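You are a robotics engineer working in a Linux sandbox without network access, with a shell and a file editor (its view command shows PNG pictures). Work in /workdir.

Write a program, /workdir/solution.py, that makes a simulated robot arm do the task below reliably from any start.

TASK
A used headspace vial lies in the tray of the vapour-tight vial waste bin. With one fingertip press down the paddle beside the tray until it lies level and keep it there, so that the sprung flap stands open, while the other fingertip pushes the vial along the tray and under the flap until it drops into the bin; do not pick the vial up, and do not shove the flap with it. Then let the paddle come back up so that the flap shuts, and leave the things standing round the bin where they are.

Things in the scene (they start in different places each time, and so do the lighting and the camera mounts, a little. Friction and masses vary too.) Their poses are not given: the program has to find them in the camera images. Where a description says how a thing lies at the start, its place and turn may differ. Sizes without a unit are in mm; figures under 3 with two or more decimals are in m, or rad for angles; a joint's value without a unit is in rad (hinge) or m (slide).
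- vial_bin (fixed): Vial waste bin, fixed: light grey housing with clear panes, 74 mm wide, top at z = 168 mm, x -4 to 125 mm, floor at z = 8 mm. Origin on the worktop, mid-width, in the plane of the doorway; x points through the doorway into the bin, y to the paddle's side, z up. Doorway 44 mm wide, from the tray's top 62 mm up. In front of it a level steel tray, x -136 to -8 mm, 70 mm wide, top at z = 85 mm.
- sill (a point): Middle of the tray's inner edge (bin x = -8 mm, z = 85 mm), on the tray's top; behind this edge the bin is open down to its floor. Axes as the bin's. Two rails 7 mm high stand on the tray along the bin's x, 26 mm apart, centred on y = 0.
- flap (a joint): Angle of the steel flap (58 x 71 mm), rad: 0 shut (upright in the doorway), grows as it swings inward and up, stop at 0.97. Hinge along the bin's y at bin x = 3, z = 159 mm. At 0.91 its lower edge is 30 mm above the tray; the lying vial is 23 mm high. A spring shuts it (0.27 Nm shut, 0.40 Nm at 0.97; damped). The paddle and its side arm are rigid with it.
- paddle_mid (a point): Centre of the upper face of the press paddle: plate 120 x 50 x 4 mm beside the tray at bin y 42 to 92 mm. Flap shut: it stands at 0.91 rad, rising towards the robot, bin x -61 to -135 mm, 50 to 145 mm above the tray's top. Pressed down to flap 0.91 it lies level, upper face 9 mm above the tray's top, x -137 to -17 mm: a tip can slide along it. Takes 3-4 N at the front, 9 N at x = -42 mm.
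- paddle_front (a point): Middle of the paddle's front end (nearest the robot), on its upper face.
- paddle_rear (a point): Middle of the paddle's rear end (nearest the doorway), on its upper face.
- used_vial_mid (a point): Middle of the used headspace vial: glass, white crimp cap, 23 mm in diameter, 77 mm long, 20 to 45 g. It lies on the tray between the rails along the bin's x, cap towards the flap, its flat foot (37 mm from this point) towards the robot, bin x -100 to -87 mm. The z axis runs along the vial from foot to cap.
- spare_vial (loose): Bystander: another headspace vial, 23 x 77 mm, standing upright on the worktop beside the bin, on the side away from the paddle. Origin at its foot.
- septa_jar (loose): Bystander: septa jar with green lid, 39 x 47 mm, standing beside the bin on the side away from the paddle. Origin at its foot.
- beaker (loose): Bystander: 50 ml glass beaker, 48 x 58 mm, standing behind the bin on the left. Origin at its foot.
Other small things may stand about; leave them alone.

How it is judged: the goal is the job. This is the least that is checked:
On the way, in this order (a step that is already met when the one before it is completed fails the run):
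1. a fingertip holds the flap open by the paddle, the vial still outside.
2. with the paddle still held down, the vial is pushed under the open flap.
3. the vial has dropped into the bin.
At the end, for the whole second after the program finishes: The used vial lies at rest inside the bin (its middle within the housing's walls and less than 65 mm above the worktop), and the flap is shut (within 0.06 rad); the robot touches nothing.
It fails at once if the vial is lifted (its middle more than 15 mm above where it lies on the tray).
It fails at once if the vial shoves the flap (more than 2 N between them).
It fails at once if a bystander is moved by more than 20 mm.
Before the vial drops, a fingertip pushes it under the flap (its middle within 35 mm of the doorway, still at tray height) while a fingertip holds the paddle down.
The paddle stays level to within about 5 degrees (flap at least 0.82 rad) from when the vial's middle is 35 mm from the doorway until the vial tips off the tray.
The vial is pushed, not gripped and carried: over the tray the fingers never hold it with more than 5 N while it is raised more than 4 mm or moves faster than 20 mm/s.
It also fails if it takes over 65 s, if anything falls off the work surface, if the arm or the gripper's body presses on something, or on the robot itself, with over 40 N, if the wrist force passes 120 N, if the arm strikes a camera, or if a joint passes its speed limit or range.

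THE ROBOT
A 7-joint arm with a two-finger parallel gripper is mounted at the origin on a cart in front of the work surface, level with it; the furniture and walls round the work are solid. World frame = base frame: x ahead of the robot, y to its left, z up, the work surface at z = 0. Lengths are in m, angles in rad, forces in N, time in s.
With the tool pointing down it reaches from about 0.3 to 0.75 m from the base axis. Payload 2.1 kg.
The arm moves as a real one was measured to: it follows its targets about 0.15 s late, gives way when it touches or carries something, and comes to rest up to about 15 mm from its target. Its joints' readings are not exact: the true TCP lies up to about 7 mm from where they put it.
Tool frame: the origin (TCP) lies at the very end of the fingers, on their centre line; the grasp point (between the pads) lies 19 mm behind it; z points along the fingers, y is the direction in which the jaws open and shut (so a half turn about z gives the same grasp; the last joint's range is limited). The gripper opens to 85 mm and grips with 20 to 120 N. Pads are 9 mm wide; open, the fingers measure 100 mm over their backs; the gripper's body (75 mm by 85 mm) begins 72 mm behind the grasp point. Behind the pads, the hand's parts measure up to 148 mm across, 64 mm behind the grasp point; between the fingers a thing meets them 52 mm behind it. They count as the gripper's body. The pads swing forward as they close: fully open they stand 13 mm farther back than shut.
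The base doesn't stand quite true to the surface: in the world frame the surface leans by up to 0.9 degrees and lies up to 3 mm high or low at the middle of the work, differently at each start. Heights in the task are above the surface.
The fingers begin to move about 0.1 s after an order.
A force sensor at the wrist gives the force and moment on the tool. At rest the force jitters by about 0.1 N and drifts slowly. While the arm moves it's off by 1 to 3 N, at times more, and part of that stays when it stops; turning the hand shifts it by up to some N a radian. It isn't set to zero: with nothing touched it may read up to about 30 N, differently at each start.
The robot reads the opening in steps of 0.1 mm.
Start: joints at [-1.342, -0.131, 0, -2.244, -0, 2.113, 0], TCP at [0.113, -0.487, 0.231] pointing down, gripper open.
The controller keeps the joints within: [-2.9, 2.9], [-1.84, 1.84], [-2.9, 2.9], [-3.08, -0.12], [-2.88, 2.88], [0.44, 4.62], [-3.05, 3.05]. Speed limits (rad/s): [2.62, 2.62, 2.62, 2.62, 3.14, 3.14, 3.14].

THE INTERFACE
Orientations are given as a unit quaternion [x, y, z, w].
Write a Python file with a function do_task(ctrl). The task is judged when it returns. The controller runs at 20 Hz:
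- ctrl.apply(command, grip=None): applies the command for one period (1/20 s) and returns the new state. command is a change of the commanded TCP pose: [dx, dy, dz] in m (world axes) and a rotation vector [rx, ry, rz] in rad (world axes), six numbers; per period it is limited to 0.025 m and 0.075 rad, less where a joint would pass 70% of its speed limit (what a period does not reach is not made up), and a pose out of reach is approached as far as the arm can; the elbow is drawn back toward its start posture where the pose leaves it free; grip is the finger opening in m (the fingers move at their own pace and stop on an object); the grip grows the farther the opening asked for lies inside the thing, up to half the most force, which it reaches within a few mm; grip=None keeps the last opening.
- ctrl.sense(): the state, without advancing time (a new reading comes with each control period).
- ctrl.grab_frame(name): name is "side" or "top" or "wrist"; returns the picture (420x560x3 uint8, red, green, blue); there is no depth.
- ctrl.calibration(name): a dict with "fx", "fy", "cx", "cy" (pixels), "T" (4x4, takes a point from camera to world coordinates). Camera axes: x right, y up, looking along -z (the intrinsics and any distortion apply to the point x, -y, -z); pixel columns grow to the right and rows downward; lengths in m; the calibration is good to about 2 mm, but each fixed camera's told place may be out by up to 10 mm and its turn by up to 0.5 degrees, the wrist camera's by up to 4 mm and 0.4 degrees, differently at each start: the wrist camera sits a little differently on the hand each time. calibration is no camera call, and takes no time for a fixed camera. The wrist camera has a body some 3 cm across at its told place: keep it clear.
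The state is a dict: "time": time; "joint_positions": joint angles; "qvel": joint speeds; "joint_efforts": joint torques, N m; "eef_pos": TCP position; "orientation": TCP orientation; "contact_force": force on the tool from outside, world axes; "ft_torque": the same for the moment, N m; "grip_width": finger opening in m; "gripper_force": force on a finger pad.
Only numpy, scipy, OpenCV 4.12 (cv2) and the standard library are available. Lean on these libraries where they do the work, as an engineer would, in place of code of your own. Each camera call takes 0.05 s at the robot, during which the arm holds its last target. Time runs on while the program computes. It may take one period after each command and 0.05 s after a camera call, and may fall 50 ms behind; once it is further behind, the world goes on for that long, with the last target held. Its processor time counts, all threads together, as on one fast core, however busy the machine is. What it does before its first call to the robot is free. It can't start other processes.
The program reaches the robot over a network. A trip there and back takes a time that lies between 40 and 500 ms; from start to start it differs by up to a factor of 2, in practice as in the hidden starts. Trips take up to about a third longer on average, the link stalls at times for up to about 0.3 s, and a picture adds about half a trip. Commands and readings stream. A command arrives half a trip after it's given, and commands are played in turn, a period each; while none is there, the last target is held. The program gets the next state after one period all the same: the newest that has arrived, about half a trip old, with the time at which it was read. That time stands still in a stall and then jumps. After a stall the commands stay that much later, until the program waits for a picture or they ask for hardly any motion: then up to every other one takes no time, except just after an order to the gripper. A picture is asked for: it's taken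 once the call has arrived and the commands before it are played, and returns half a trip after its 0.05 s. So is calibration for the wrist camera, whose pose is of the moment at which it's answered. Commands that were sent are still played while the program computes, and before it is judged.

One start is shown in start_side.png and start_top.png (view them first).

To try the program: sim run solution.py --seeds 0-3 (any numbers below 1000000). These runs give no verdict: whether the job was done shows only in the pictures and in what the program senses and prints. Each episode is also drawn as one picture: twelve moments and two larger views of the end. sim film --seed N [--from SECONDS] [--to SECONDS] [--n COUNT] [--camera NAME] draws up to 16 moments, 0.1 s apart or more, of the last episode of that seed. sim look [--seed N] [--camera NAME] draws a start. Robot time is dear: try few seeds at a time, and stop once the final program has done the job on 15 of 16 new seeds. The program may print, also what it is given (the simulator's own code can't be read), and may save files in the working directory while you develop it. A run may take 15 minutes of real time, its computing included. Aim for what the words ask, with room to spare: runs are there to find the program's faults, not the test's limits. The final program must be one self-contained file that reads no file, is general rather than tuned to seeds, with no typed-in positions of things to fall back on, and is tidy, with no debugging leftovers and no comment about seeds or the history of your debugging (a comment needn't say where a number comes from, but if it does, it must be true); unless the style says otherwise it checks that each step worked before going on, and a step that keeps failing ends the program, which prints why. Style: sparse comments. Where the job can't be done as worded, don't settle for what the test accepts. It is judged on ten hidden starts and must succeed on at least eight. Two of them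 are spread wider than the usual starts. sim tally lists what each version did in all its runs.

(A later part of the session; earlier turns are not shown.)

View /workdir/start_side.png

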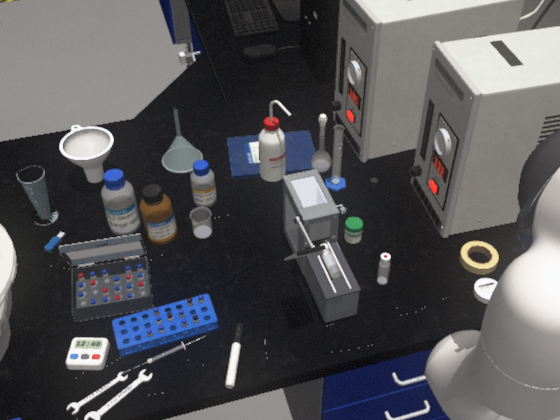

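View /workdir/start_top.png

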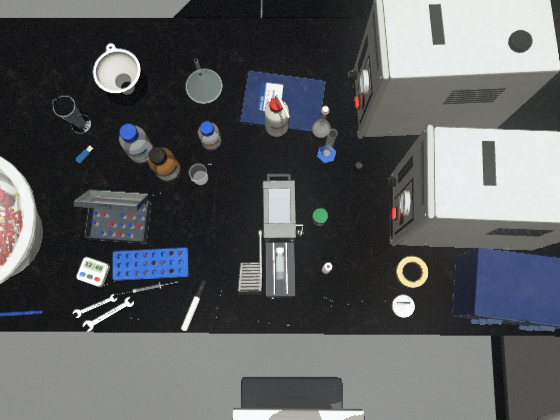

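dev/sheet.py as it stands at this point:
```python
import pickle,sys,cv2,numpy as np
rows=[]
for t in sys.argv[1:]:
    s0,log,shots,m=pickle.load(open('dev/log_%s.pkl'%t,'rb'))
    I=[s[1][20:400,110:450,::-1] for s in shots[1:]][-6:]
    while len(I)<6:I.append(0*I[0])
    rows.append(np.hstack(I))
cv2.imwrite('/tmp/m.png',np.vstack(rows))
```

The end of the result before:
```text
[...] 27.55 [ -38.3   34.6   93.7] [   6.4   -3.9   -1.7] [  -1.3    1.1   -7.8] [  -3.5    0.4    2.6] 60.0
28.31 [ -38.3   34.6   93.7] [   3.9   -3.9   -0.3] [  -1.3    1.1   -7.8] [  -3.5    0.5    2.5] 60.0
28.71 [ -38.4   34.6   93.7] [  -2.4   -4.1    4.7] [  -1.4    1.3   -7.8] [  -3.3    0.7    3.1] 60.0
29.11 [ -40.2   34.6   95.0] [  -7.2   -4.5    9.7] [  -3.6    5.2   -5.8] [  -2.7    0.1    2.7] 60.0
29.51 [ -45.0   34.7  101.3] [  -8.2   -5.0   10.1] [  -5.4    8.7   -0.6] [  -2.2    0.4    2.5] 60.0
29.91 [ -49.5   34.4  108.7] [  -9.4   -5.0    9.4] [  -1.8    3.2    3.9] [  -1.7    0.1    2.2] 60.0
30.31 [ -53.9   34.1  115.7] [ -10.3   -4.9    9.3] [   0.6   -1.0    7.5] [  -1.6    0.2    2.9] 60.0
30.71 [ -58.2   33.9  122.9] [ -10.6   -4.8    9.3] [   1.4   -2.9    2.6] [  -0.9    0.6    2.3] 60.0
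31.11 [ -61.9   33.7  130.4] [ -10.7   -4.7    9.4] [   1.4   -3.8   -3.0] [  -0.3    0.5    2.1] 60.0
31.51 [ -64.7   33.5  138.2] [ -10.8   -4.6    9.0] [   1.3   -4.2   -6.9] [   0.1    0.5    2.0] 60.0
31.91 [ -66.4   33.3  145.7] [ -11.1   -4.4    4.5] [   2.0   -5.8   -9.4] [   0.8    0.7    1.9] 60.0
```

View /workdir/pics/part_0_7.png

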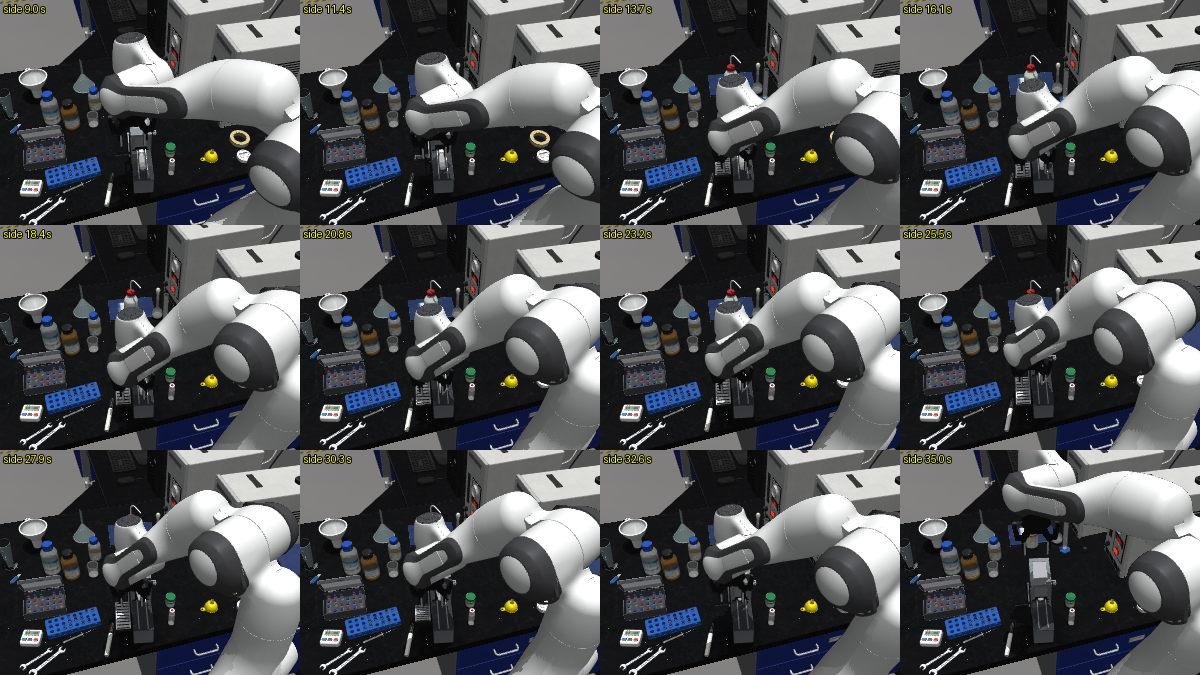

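```bash
cd /workdir; sed -n '1,32p;75,112p;175,500p' solution.py
```

```text
"""Hold the bin's paddle down with one fingertip and push the used vial in with the other."""
from collections import deque

import cv2
import numpy as np
from scipy.ndimage import map_coordinates
from scipy.optimize import least_squares
from scipy.spatial.transform import Rotation as Rot

DT = 0.05
MAX_FORCE = 25.0
REACH_CENTRE, REACH_RADIUS = (0.55, 0.0), 0.24  # the part of the worktop that is searched

# The bin, in its own frame
HINGE = np.array([0.003, 0.0, 0.159])
TRAY_Z, RAIL_Z, PADDLE_Z, LID_Z = 0.085, 0.092, 0.094, 0.168
SILL_X = -0.008
LEVEL = 0.91

# The fingertips at the working opening, in the tool frame
OPENING = 0.060
TIP_Y, TIP_BACK, TIP_HALF_WIDTH = 0.0335, 0.0053, 0.0045

# Stations of the fingertips along the bin's x
PRESS_X = -0.116  # behind the vial's foot
CHECK_X = -0.086  # the vial is not yet under the flap
PUSH_XS = (-0.040, -0.036, -0.033)  # its middle is past the sill
PART_OPEN = 0.66  # flap angle at which the free fingertip is still above the vial


class Failure(Exception):
    pass
    span = np.subtract(end, start)
    points = np.linspace(start, end, max(int(np.linalg.norm(span) / 0.003), 4))
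    return np.stack([points, points + 0.01 * span, points + 0.001 * np.array(bright_side)], axis=1)


def lengthwise(x0, x1, y, z, bright):
    return edge((x0, y, z), (x1, y, z), (0, bright, 0))


def crosswise(x, y0, y1, z, bright):
    return edge((x, y0, z), (x, y1, z), (bright, 0, 0))


TRAY = np.vstack([crosswise(-0.136, -0.032, 0.032, TRAY_Z, 1),
                  lengthwise(-0.132, -0.07, -0.035, TRAY_Z, 1),
                  lengthwise(-0.132, -0.04, 0.035, TRAY_Z, -1),
                  lengthwise(-0.128, -0.07, -0.017, RAIL_Z - 0.001, 1),
                  lengthwise(-0.128, -0.104, 0.013, RAIL_Z - 0.001, 1)])
LID = np.vstack([crosswise(0.125, -0.033, 0.033, LID_Z, -1)]
                + [lengthwise(0.02, 0.12, s * 0.037, LID_Z, -s) for s in (-1, 1)])
# The paddle's outer side, the end of its dark nose and its first dark ribs
PADDLE = np.vstack([lengthwise(-0.130, -0.06, 0.092, PADDLE_Z, -1),
                    crosswise(-0.1333, 0.046, 0.088, PADDLE_Z, 1)]
                   + [crosswise(-0.1301 + 0.013 * k, 0.05, 0.085, PADDLE_Z, -1) for k in range(4)])
PADDLE_REAR = crosswise(-0.017, 0.055, 0.09, PADDLE_Z, -1)
SILL = crosswise(SILL_X, -0.002, 0.011, TRAY_Z, -1)
# Where the black pads meet the bright fingers
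PADS = np.vstack([edge((-TIP_HALF_WIDTH, s * 0.032, -0.012), (-TIP_HALF_WIDTH, s * 0.032, -0.036), (0, s, 0))
                  for s in (-1, 1)])
SHUT_BIN = np.vstack([TRAY, LID, swing(np.vstack([PADDLE, PADDLE_REAR]), 0)])


def bin_edges(pose, angle):
    return place(pose, np.vstack([TRAY, swing(PADDLE, angle)]))


class View:
    def __init__(self, image, cal, T):


def fit_shut_bin(view, pose):
    """The bin's pose with its tilt. Several tilts are tried, as one rib looks like the next."""
    pose, _ = view.fit_edges(lambda p: place(p, np.vstack([TRAY, LID])), pose, (10, 5))
    fits = [view.fit_edges(lambda p: place(p, SHUT_BIN),
                           np.r_[place(pose, [-TRAY_Z * pitch, 0, 0]), pose[3], pitch, 0], (6, 4, 3))
            for pitch in (0, -0.035, 0.035)]
    return max(fits, key=lambda f: f[1])


def fit_paddle(view, pose, angle, in_sight):
    """The bin's pose followed by the flap angle."""
    guess = np.r_[pose, angle]
    guess[:3] += view.best_shift(bin_edges(pose, angle), 0.011)
    shown = in_sight(bin_edges(guess[:4], angle))
    return view.fit_edges(lambda p: bin_edges(p[:4], p[4])[shown], guess, (6, 4, 3))


def vial_score(view, pose):
    """Brightness between the rails: 0 like the bare tray, 1 like the rails, as with the vial there."""
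    def lane(y, z):
        return view.sample(view.project(place(pose, np.linspace((-0.08, y, z), (-0.03, y, z), 20))))

    tray = (lane(-0.027, TRAY_Z) + lane(0.027, TRAY_Z)) / 2
    rails = (lane(-0.015, RAIL_Z) + lane(0.015, RAIL_Z)) / 2
    return np.median((lane(0, 0.1) - tray) / np.maximum(rails - tray, 0.5))


class Arm:
    """Follows a reference pose while slowly trimming out the arm's sag and stiction."""

    def __init__(self, ctrl):
        self.ctrl = ctrl
        self.state = ctrl.sense()
        self.ref, self.ref_turn = self.pos, self.turn
        self.sent, self.sent_turn = self.pos, self.turn
        self.trail = deque([self.ref], maxlen=18)
        self.trim = np.zeros(6)
        self.force_zero = None

    @property
    def pos(self):
        return np.array(self.state["eef_pos"])

    @property
    def turn(self):
        return Rot.from_quat(self.state["orientation"])

    @property
    def T(self):
        return np.vstack([np.c_[self.turn.as_matrix(), self.pos], [0, 0, 0, 1]])

    def step(self, ref, trim):
        self.ref = ref
        self.trail.append(ref)
        if trim:
            # Measured against the nearest recent reference, so that lag does not count as error.
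            miss = min((p - self.pos for p in self.trail), key=np.linalg.norm)
            self.trim += 0.9 * DT * np.r_[miss, (self.ref_turn * self.turn.inv()).as_rotvec()]
            limit = np.repeat([0.025, 0.1], 3)
            self.trim = np.clip(self.trim, -limit, limit)
        pos, turn = ref + self.trim[:3], Rot.from_rotvec(self.trim[3:]) * self.ref_turn
        command = np.r_[pos - self.sent, (turn * self.sent_turn.inv()).as_rotvec()]
        self.sent, self.sent_turn = pos, turn
        self.state = self.ctrl.apply(command, OPENING)
        if self.force_zero is not None:
            force = np.linalg.norm(self.state["contact_force"] - self.force_zero)
            require(force < MAX_FORCE, f"the hand met {force:.0f} N")

    def follow(self, path, seconds):
        """Run along path(0..1), fading out any gap between its start and the present reference."""
        gap = self.ref - path(0)
        for u in ease(seconds):
            self.step(path(u) + gap * max(1 - 2.5 * u, 0), trim=True)

    def travel(self, goal, turn, seconds):
        start, start_turn = self.ref, self.ref_turn
        spin = (turn * start_turn.inv()).as_rotvec()
        for u in ease(seconds):
            self.ref_turn = Rot.from_rotvec(u * spin) * start_turn
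            self.step(start + u * (goal - start), trim=False)

    def hold(self, seconds, trim=False):
        for _ in range(round(seconds / DT)):
            self.step(self.ref, trim)

    def settle(self, tolerance, seconds):
        for _ in range(round(seconds / DT)):
            if np.linalg.norm(self.ref - self.pos) < tolerance:
                break
            self.step(self.ref, trim=True)


def ease(seconds):
    """Progress from 0 to 1 at each period: constant speed with ramps at both ends."""
    t = np.arange(0.5, max(round(seconds / DT), 1)) * DT
    speed = np.minimum(np.minimum(t, t[::-1]), 0.6)
    return np.cumsum(speed) / speed.sum()


class Job:
    def __init__(self, ctrl):
        self.ctrl = ctrl
        self.arm = Arm(ctrl)
        self.cal = ctrl.calibration("wrist")
        self.mount = np.linalg.inv(self.arm.T) @ self.cal["T"]
        self.pose = None
        self.contact = None  # (x, flap angle) while a fingertip is on the paddle

    def look(self):
        self.arm.hold(0.5)
        image = self.ctrl.grab_frame("wrist")
        self.arm.hold(DT)
        return View(image, self.cal, self.arm.T @ self.mount)

    def correct_mount(self, view, turn=np.eye(3), shift=0):
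        """Turn the wrist camera's pose about the TCP and shift it, in world axes."""
        view.T[:3, :3] = turn @ view.T[:3, :3]
        view.T[:3, 3] = turn @ (view.T[:3, 3] - self.arm.pos) + self.arm.pos + shift
        self.mount = np.linalg.inv(self.arm.T) @ view.T

    def go_over_bin(self, seconds):
        self.arm.travel(place(self.pose, [-0.015, 0.01, 0.325]), hand_down(self.pose[3]), seconds)
        self.arm.hold(0.3)

    def find_bin(self):
        cal = self.ctrl.calibration("top")
        for _ in range(3):
            view = View(self.ctrl.grab_frame("top"), cal, cal["T"])
            self.pose, score = view.search_bin(REACH_CENTRE, REACH_RADIUS, np.radians(np.arange(-54, 55, 3)))
            if score > 0.5:
                return
        raise Failure("the top camera does not show the bin")

    def survey(self):
        """Measure the fingers and the bin in one wrist picture, so that the camera's errors cancel."""
        arm = self.arm
        arm.travel(arm.pos + [0.1, 0.12, 0.15], hand_down(-1.0), 1.4)
        for seconds in (2.6, 1.0, 1.0):
            self.go_over_bin(seconds)
            view = self.look()
            tool = arm.turn.as_matrix()
            shift, pads_fit = view.fit_edges(lambda p: (PADS + [*p, 0]) @ tool.T + arm.pos, [0, 0], (14, 6, 3))
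            if pads_fit < 0.6 or np.linalg.norm(shift) > 0.012:
                continue
            self.correct_mount(view, shift=-tool @ [*shift, 0])
            yaws = self.pose[3] + np.radians(np.arange(-8, 9, 2))
            self.pose, _ = view.search_bin(self.pose[:2], 0.05, yaws)
            seen, bin_fit = fit_shut_bin(view, self.pose)
            if bin_fit < 0.6 or abs(seen[4:]).max() > 0.05:
                continue
            require(vial_score(view, seen) > 0.3, "there is no vial in the tray")
            # The bin stands level, so its apparent tilt is put down to the camera.
            level = axes(seen[:4]) @ axes(seen).T
            self.correct_mount(view, turn=level)
            self.pose = np.r_[level @ (seen[:3] - arm.pos) + arm.pos, seen[3]]
            return
        raise Failure("the wrist camera cannot make out the bin and the fingers")

    def in_sight(self, edges):
        """Which edge points the hand does not hide, judged where their rays pass the fingertips."""
        camera = self.mount[:3, 3]
        rays = self.arm.turn.inv().apply(edges[:, 0] - self.arm.pos) - camera
        x, y, _ = (camera + rays * (-TIP_BACK - camera[2]) / rays[:, 2:]).T
        finger = (x > -0.007) & (abs(y) > 0.028) & (abs(y) < 0.045 + x)
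        return ~finger & (x < 0.05)

    def measure(self, expected):
        """Refit the bin's pose; returns the flap angle and the picture."""
        for _ in range(3):
            view = self.look()
            fits = [fit_paddle(view, self.pose, expected + d, self.in_sight) for d in (0, -0.06, 0.05)]
            found, fit = max(fits, key=lambda f: f[1])
            if fit > 0.6:
                self.pose = found[:4]
                x, y, _ = 1000 * (unplace(self.pose, self.arm.pos) - [0, TIP_Y, 0])
                print(f"Flap at {found[4]:.2f} rad, pushing fingertip at x {x:.0f}, y {y:.0f} mm.")
                return found[4], view
        raise Failure("the wrist camera cannot make out the tray and the paddle")

    def check_paddle(self):
        """Measure the flap angle and take the fingertip's true height from the paddle it rests on."""
        angle, view = self.measure(self.contact[1])
        tip = unplace(self.pose, self.arm.pos) + [-TIP_HALF_WIDTH, 0, TIP_BACK]
        error = tip[2] - paddle_height(tip[0], angle)
        require(abs(error) < 0.012, f"the paddle does not follow the fingertip (flap at {angle:.2f} rad)")
        self.correct_mount(view, shift=[0, 0, error])
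        self.pose[2] += error
        return angle

    def stroke(self, x, angle, seconds):
        start, end = np.array(self.contact), np.array([x, angle])

        def path(u):
            self.contact = start + u * (end - start)
            return place(self.pose, tcp_on_paddle(*self.contact))

        self.arm.follow(path, seconds)

    def press_paddle(self):
        arm = self.arm
        touch = place(self.pose, tcp_on_paddle(PRESS_X, 0))
        arm.travel(touch + [0, 0, 0.035], hand_down(self.pose[3]), 1.5)
        arm.hold(0.5)
        arm.hold(1.0, trim=True)
        arm.force_zero = np.array(arm.state["contact_force"])
        arm.follow(lambda u: touch + [0, 0, 0.035 * (1 - u)], 1.3)
        self.contact = (PRESS_X, 0)
        self.stroke(PRESS_X, PART_OPEN, 3.4)
        self.check_paddle()
        self.stroke(PRESS_X, LEVEL, 2.5)
        arm.settle(0.003, 1.2)
        self.keep_level(0.06)

    def keep_level(self, tolerance):
        for _ in range(3):
            angle = self.check_paddle()
            if angle > LEVEL - tolerance:
                return
            self.stroke(self.contact[0], LEVEL, 0.5)
            self.arm.settle(0.001, 1.5)
        raise Failure(f"the paddle will not lie level (flap at {angle:.2f} rad)")

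    def push_vial(self):
        self.stroke(CHECK_X, LEVEL, 3.0)
        self.keep_level(0.04)
        for x in PUSH_XS:
            self.stroke(x, LEVEL, 0.6 + (x - self.contact[0]) / 0.012)
            self.arm.settle(0.002, 2.0)
            self.arm.hold(0.3)
            _, view = self.measure(LEVEL)
            # A vial that is still on the tray hides the sill.
            rise = view.scan(place(self.pose, SILL), 6)[1]
            if np.median(abs(rise).max(axis=1)) > 0.7:
                return
        raise Failure("the vial does not drop off the tray")

    def release_paddle(self):
        self.arm.force_zero = None
        if self.contact is not None:
            self.stroke(self.contact[0], 0, 4.0)
            self.contact = None
        self.arm.travel(self.arm.ref + [0, 0, 0.05], self.arm.ref_turn, 1.0)
        self.go_over_bin(1.5)

    def check_result(self):
        angle, view = self.measure(0)
        require(abs(angle) < 0.06, f"the flap stays open by {angle:.2f} rad")
        require(vial_score(view, self.pose) < 0.7, "the vial is still in the tray")


def do_task(ctrl):
    job = Job(ctrl)
    try:
        job.find_bin()
        job.survey()
        try:
            job.press_paddle()
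            job.push_vial()
        finally:
            job.release_paddle()
        job.check_result()
        print("Done: the vial is in the bin and the flap is shut.")
    except Failure as failure:
        print(f"Stopped: {failure}.")
```

```bash
cd /workdir; python3 - <<'E'
s=open('solution.py').read()
def rep(a,b):
    global s
    assert s.count(a)==1,a
    s=s.replace(a,b)
rep("def go_over_bin(self, seconds):\n        self.arm.travel(place(self.pose, [-0.015, 0.01","def go_over_bin(self, seconds, x=-0.015):\n        self.arm.travel(place(self.pose, [x, 0.01")
rep("for seconds in (2.6, 1.0, 1.0):\n            self.go_over_bin(seconds)","for seconds, x in ((2.6, -0.015), (1.0, 0.0), (1.0, -0.03)):\n            self.go_over_bin(seconds, x)")
rep("    def stroke(self, x, angle, seconds):\n","    def stroke(self, x, angle, seconds):\n        \"\"\"Slide along the paddle to x and follow its arc to the given flap angle.\"\"\"\n")
open('solution.py','w').write(s)
E
sim run solution.py --seeds 100-103
```

```text
seed 100: ran (39.25 s, 0.27 s of it while the program computed)
  peaks (forces smoothed over 0.04 s; joint_speed as a share of its limit): {'wrist_N': 4.75, 'joint_speed': 0.36}
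  printed:
    Flap at 0.64 rad, pushing fingertip at x -127, y 1 mm.
    Flap at 0.88 rad, pushing fingertip at x -116, y 1 mm.
    Flap at 0.92 rad, pushing fingertip at x -87, y 1 mm.
    Flap at 0.92 rad, pushing fingertip at x -40, y 1 mm.
    Flap at 0.00 rad, pushing fingertip at x -24, y -29 mm.
    Done: the vial is in the bin and the flap is shut.
seed 101: ran (37.78 s, 0.21 s of it while the program computed)
  peaks (forces smoothed over 0.04 s; joint_speed as a share of its limit): {'wrist_N': 4.72, 'joint_speed': 0.27}
  printed:
    Flap at 0.64 rad, pushing fingertip at x -133, y -0 mm.
    Flap at 0.88 rad, pushing fingertip at x -118, y 1 mm.
    Flap at 0.93 rad, pushing fingertip at x -82, y 2 mm.
    Flap at 0.95 rad, pushing fingertip at x -38, y -0 mm.
    Flap at 0.01 rad, pushing fingertip at x -19, y -23 mm.
    Done: the vial is in the bin and the flap is shut.
seed 102: ran (38.01 s, 0.28 s of it while the program computed)
  peaks (forces smoothed over 0.04 s; joint_speed as a share of its limit): {'wrist_N': 4.66, 'joint_speed': 0.22}
  printed:
    Flap at 0.66 rad, pushing fingertip at x -128, y -3 mm.
    Flap at 0.90 rad, pushing fingertip at x -117, y -3 mm.
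    Flap at 0.92 rad, pushing fingertip at x -88, y 2 mm.
    Flap at 0.93 rad, pushing fingertip at x -39, y -0 mm.
    Flap at 0.01 rad, pushing fingertip at x -20, y -17 mm.
    Done: the vial is in the bin and the flap is shut.
seed 103: ran (37.07 s, 0.17 s of it while the program computed)
  peaks (forces smoothed over 0.04 s; joint_speed as a share of its limit): {'wrist_N': 5.39, 'joint_speed': 0.24}
  printed:
    Flap at 0.65 rad, pushing fingertip at x -132, y -0 mm.
    Flap at 0.88 rad, pushing fingertip at x -118, y 1 mm.
    Flap at 0.93 rad, pushing fingertip at x -84, y -1 mm.
    Flap at 0.94 rad, pushing fingertip at x -37, y 1 mm.
    Flap at 0.00 rad, pushing fingertip at x -16, y -19 mm.
    Done: the vial is in the bin and the flap is shut.
seed 100 drawn, picture: /workdir/pics/film_23_100.png
seed 101 drawn, picture: /workdir/pics/film_23_101.png
seed 102 drawn, picture: /workdir/pics/film_23_102.png
seed 103 drawn, picture: /workdir/pics/film_23_103.png
4 run
```

```bash
cd /workdir; sim run solution.py --seeds 104-109 | grep -v drawn
```

View /workdir/pics/film_23_101.png

```text
seed 104: ran (38.04 s, 0.12 s of it while the program computed)
  peaks (forces smoothed over 0.04 s; joint_speed as a share of its limit): {'wrist_N': 4.71, 'joint_speed': 0.24}
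  printed:
    Flap at 0.64 rad, pushing fingertip at x -127, y -3 mm.
    Flap at 0.89 rad, pushing fingertip at x -115, y -3 mm.
    Flap at 0.91 rad, pushing fingertip at x -87, y 3 mm.
    Flap at 0.91 rad, pushing fingertip at x -40, y 1 mm.
    Flap at 0.00 rad, pushing fingertip at x -25, y -21 mm.
    Done: the vial is in the bin and the flap is shut.
seed 105: ran (38.44 s, 0.2 s of it while the program computed)
  peaks (forces smoothed over 0.04 s; joint_speed as a share of its limit): {'wrist_N': 4.44, 'joint_speed': 0.23}
  printed:
    Flap at 0.65 rad, pushing fingertip at x -128, y -2 mm.
    Flap at 0.88 rad, pushing fingertip at x -116, y -2 mm.
    Flap at 0.92 rad, pushing fingertip at x -85, y 2 mm.
    Flap at 0.91 rad, pushing fingertip at x -41, y 1 mm.
    Flap at 0.00 rad, pushing fingertip at x -23, y -19 mm.
    Done: the vial is in the bin and the flap is shut.
seed 106: ran (38.64 s, 0.24 s of it while the program computed)
  peaks (forces smoothed over 0.04 s; joint_speed as a share of its limit): {'wrist_N': 4.81, 'joint_speed': 0.22}
  printed:
    Flap at 0.63 rad, pushing fingertip at x -131, y -3 mm.
    Flap at 0.90 rad, pushing fingertip at x -118, y -2 mm.
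    Flap at 0.93 rad, pushing fingertip at x -85, y 0 mm.
    Flap at 0.94 rad, pushing fingertip at x -38, y 1 mm.
    Flap at 0.01 rad, pushing fingertip at x -16, y -16 mm.
    Done: the vial is in the bin and the flap is shut.
seed 107: ran (37.42 s, 0.27 s of it while the program computed)
  peaks (forces smoothed over 0.04 s; joint_speed as a share of its limit): {'wrist_N': 4.73, 'joint_speed': 0.3}
  printed:
    Flap at 0.66 rad, pushing fingertip at x -128, y -2 mm.
    Flap at 0.88 rad, pushing fingertip at x -118, y 1 mm.
    Flap at 0.92 rad, pushing fingertip at x -84, y 2 mm.
    Flap at 0.93 rad, pushing fingertip at x -40, y 1 mm.
    Flap at 0.01 rad, pushing fingertip at x -20, y -24 mm.
    Done: the vial is in the bin and the flap is shut.
seed 108: ran (40.53 s, 0.28 s of it while the program computed)
  peaks (forces smoothed over 0.04 s; joint_speed as a share of its limit): {'wrist_N': 5.96, 'joint_speed': 0.25}
  printed:
    Flap at 0.66 rad, pushing fingertip at x -130, y -2 mm.
    Flap at 0.90 rad, pushing fingertip at x -119, y -1 mm.
    Flap at 0.93 rad, pushing fingertip at x -84, y 2 mm.
    Flap at 0.95 rad, pushing fingertip at x -36, y -1 mm.
    Flap at 0.01 rad, pushing fingertip at x -18, y -18 mm.
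    Done: the vial is in the bin and the flap is shut.
seed 109: ran (37.27 s, 0.09 s of it while the program computed)
  peaks (forces smoothed over 0.04 s; joint_speed as a share of its limit): {'wrist_N': 4.8, 'joint_speed': 0.2}
  printed:
    Flap at 0.64 rad, pushing fingertip at x -131, y 0 mm.
    Flap at 0.88 rad, pushing fingertip at x -118, y 0 mm.
    Flap at 0.93 rad, pushing fingertip at x -87, y 2 mm.
    Flap at 0.94 rad, pushing fingertip at x -38, y 0 mm.
    Flap at 0.02 rad, pushing fingertip at x -20, y -25 mm.
    Done: the vial is in the bin and the flap is shut.
6 run
```

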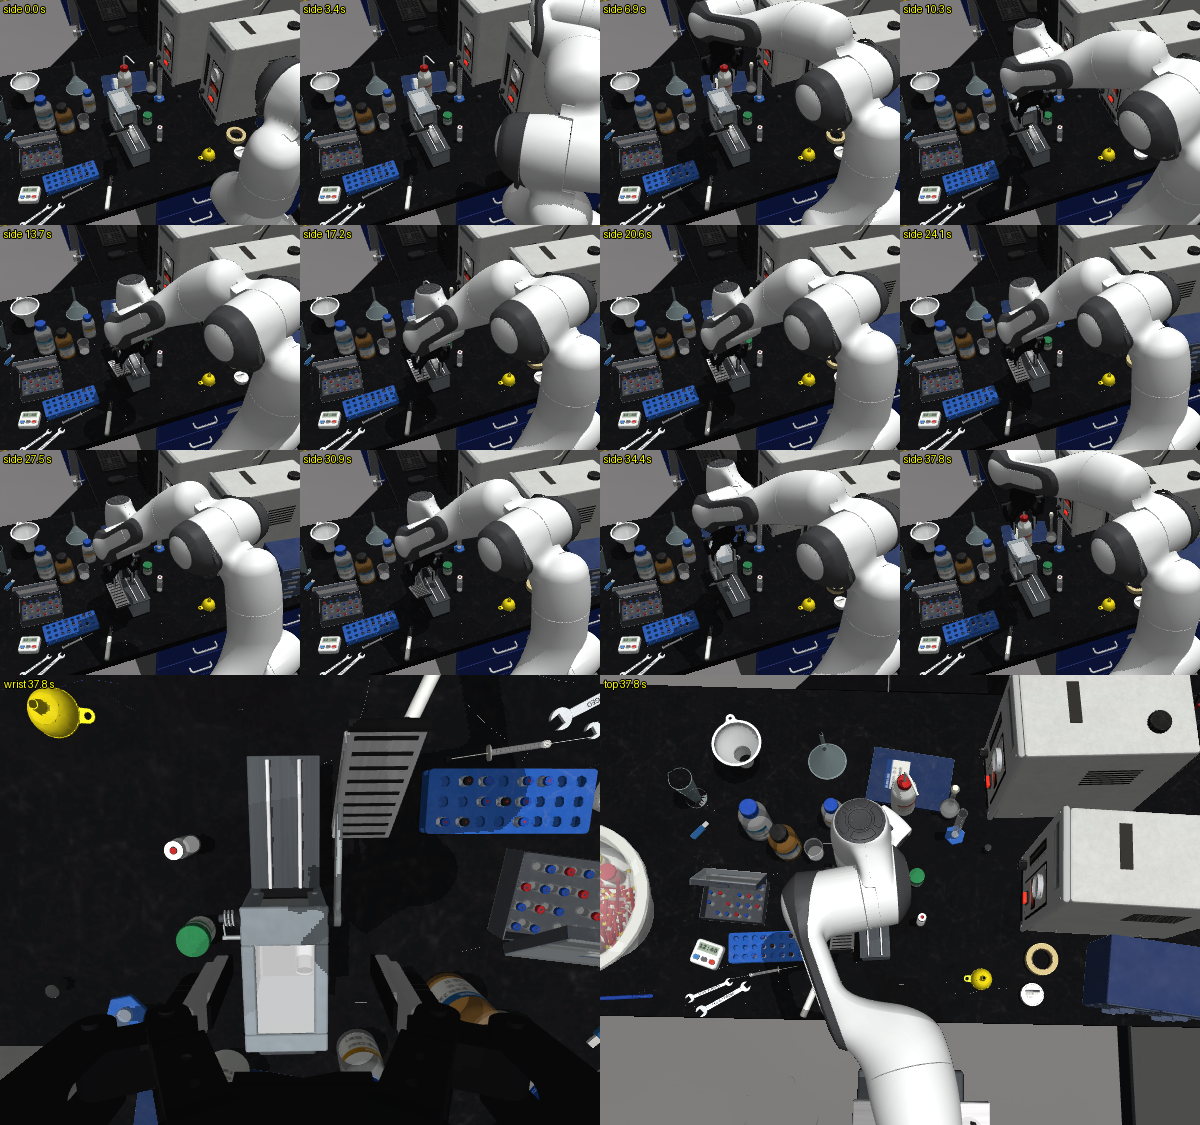

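```bash
cd /workdir; sim run solution.py --seeds 110-115 | grep -v drawn; python3 - <<'E'
import cv2,glob,numpy as np
I=[]
for s in range(100,116):
    i=cv2.imread(glob.glob(f'pics/film_*_{s}.png')[0])[675:1125,110:470].copy();cv2.putText(i,str(s),(5,440),0,.7,(0,255,255),2);I.append(i)
I+=[0*I[0]]*2
cv2.imwrite('/tmp/m.png',np.vstack([np.hstack(I[k:k+6]) for k in (0,6,12)]))
E
sim tally | tail -8
```

View /tmp/m.png

```text
seed 110: ran (38.18 s, 0.31 s of it while the program computed)
  peaks (forces smoothed over 0.04 s; joint_speed as a share of its limit): {'wrist_N': 4.78, 'joint_speed': 0.21}
  printed:
    Flap at 0.62 rad, pushing fingertip at x -132, y -3 mm.
    Flap at 0.89 rad, pushing fingertip at x -118, y -1 mm.
    Flap at 0.94 rad, pushing fingertip at x -83, y 1 mm.
    Flap at 0.95 rad, pushing fingertip at x -37, y 0 mm.
    Flap at 0.01 rad, pushing fingertip at x -17, y -18 mm.
    Done: the vial is in the bin and the flap is shut.
seed 111: ran (36.77 s, 0.17 s of it while the program computed)
  peaks (forces smoothed over 0.04 s; joint_speed as a share of its limit): {'wrist_N': 4.75, 'joint_speed': 0.22}
  printed:
    Flap at 0.64 rad, pushing fingertip at x -129, y -2 mm.
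    Flap at 0.89 rad, pushing fingertip at x -118, y -1 mm.
    Flap at 0.93 rad, pushing fingertip at x -84, y 1 mm.
    Flap at 0.91 rad, pushing fingertip at x -39, y 1 mm.
    Flap at 0.00 rad, pushing fingertip at x -19, y -21 mm.
    Done: the vial is in the bin and the flap is shut.
seed 112: ran (37.53 s, 0.21 s of it while the program computed)
  peaks (forces smoothed over 0.04 s; joint_speed as a share of its limit): {'wrist_N': 4.77, 'joint_speed': 0.18}
  printed:
    Flap at 0.64 rad, pushing fingertip at x -131, y -3 mm.
    Flap at 0.88 rad, pushing fingertip at x -117, y -0 mm.
    Flap at 0.92 rad, pushing fingertip at x -87, y 3 mm.
    Flap at 0.96 rad, pushing fingertip at x -38, y 0 mm.
    Flap at 0.01 rad, pushing fingertip at x -19, y -22 mm.
    Done: the vial is in the bin and the flap is shut.
seed 113: ran (36.73 s, 0.28 s of it while the program computed)
  peaks (forces smoothed over 0.04 s; joint_speed as a share of its limit): {'wrist_N': 4.75, 'joint_speed': 0.24}
  printed:
    Flap at 0.65 rad, pushing fingertip at x -130, y -1 mm.
    Flap at 0.89 rad, pushing fingertip at x -118, y -1 mm.
    Flap at 0.93 rad, pushing fingertip at x -83, y 1 mm.
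    Flap at 0.93 rad, pushing fingertip at x -39, y 1 mm.
    Flap at 0.00 rad, pushing fingertip at x -20, y -17 mm.
    Done: the vial is in the bin and the flap is shut.
seed 114: ran (37.7 s, 0.07 s of it while the program computed)
  peaks (forces smoothed over 0.04 s; joint_speed as a share of its limit): {'wrist_N': 4.93, 'joint_speed': 0.21}
  printed:
    Flap at 0.65 rad, pushing fingertip at x -130, y -0 mm.
    Flap at 0.88 rad, pushing fingertip at x -119, y 0 mm.
    Flap at 0.92 rad, pushing fingertip at x -87, y -0 mm.
    Flap at 0.94 rad, pushing fingertip at x -38, y 1 mm.
    Flap at 0.00 rad, pushing fingertip at x -17, y -21 mm.
    Done: the vial is in the bin and the flap is shut.
seed 115: ran (38.26 s, 0.25 s of it while the program computed)
  peaks (forces smoothed over 0.04 s; joint_speed as a share of its limit): {'wrist_N': 4.6, 'joint_speed': 0.27}
  printed:
    Flap at 0.67 rad, pushing fingertip at x -127, y -0 mm.
    Flap at 0.88 rad, pushing fingertip at x -117, y 0 mm.
    Flap at 0.92 rad, pushing fingertip at x -87, y -1 mm.
    Flap at 0.92 rad, pushing fingertip at x -41, y 0 mm.
    Flap at 0.01 rad, pushing fingertip at x -22, y -23 mm.
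    Done: the vial is in the bin and the flap is shut.
6 run
version 2, dev/p1.py: 1 runs, on seeds 1; peak wrist force 1 N, highest fall 0 mm
version 3, dev/run.py: 1 runs, on seeds 1; peak wrist force 6 N, highest fall 73 mm
version 4, dev/run.py: 3 runs, on seeds 1-3; peak wrist force 5 N, highest fall 96 mm
version 5, dev/run.py: 4 runs, on seeds 5-8; peak wrist force 10 N, highest fall 80 mm
version 6, dev/p2.py: 7 runs, on seeds 1-3,5-8; peak wrist force 0 N, highest fall 0 mm
version 7, dev/run.py: 1 runs, on seeds 7; peak wrist force 5 N, highest fall 49 mm
version 8, dev/run2.py: 1 runs, on seeds 4; peak wrist force 5 N, highest fall 53 mm
version 9, solution.py as it stands: 16 runs, on seeds 100-115; peak wrist force 6 N, highest fall 73 mm
```

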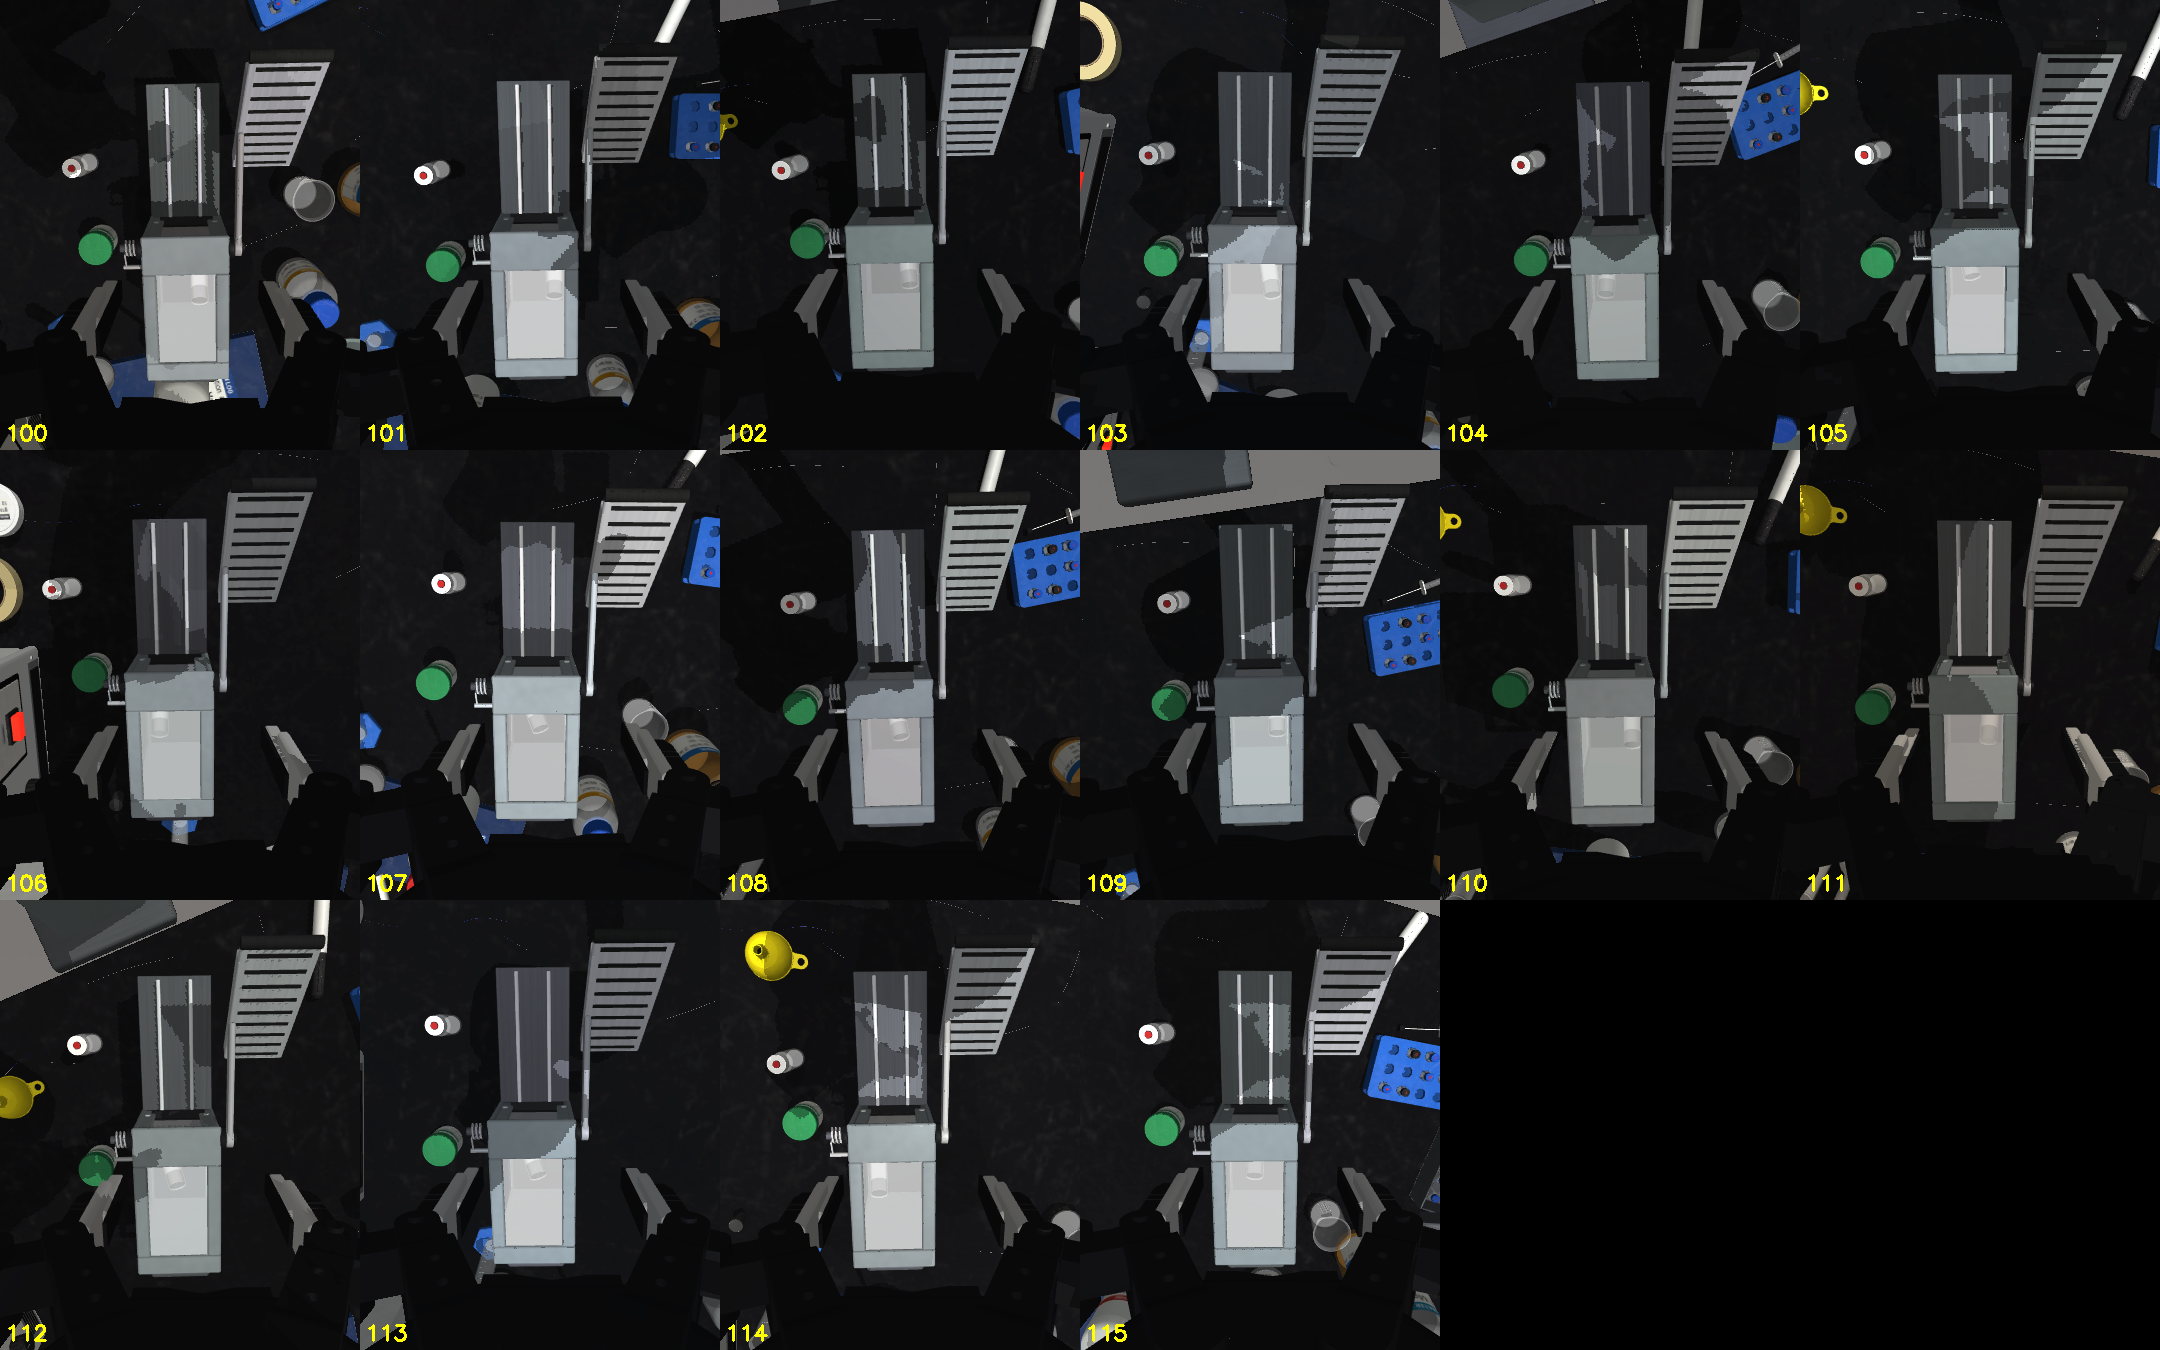

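```bash
cd /workdir; sim film --seed 113 --from 35.3 --to 37.7 --n 8 --camera wrist; ls -t pics | head -1; cp pics/$(ls -t pics | head -1) /tmp/m.png; grep -nE "open\(|pickle|seed|mark" solution.py
```

View /tmp/m.png

```text
picture: /workdir/pics/part_1_113.png
part_1_113.png
```

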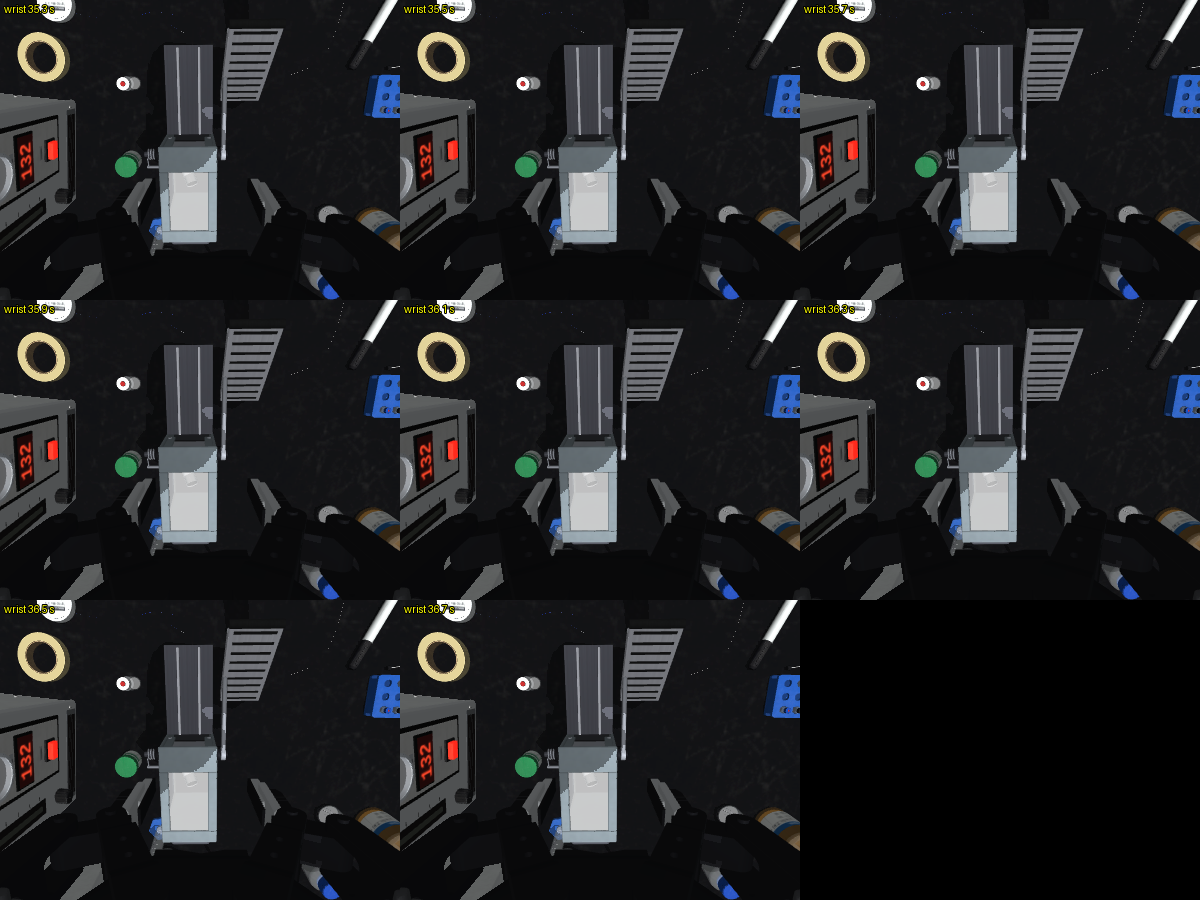

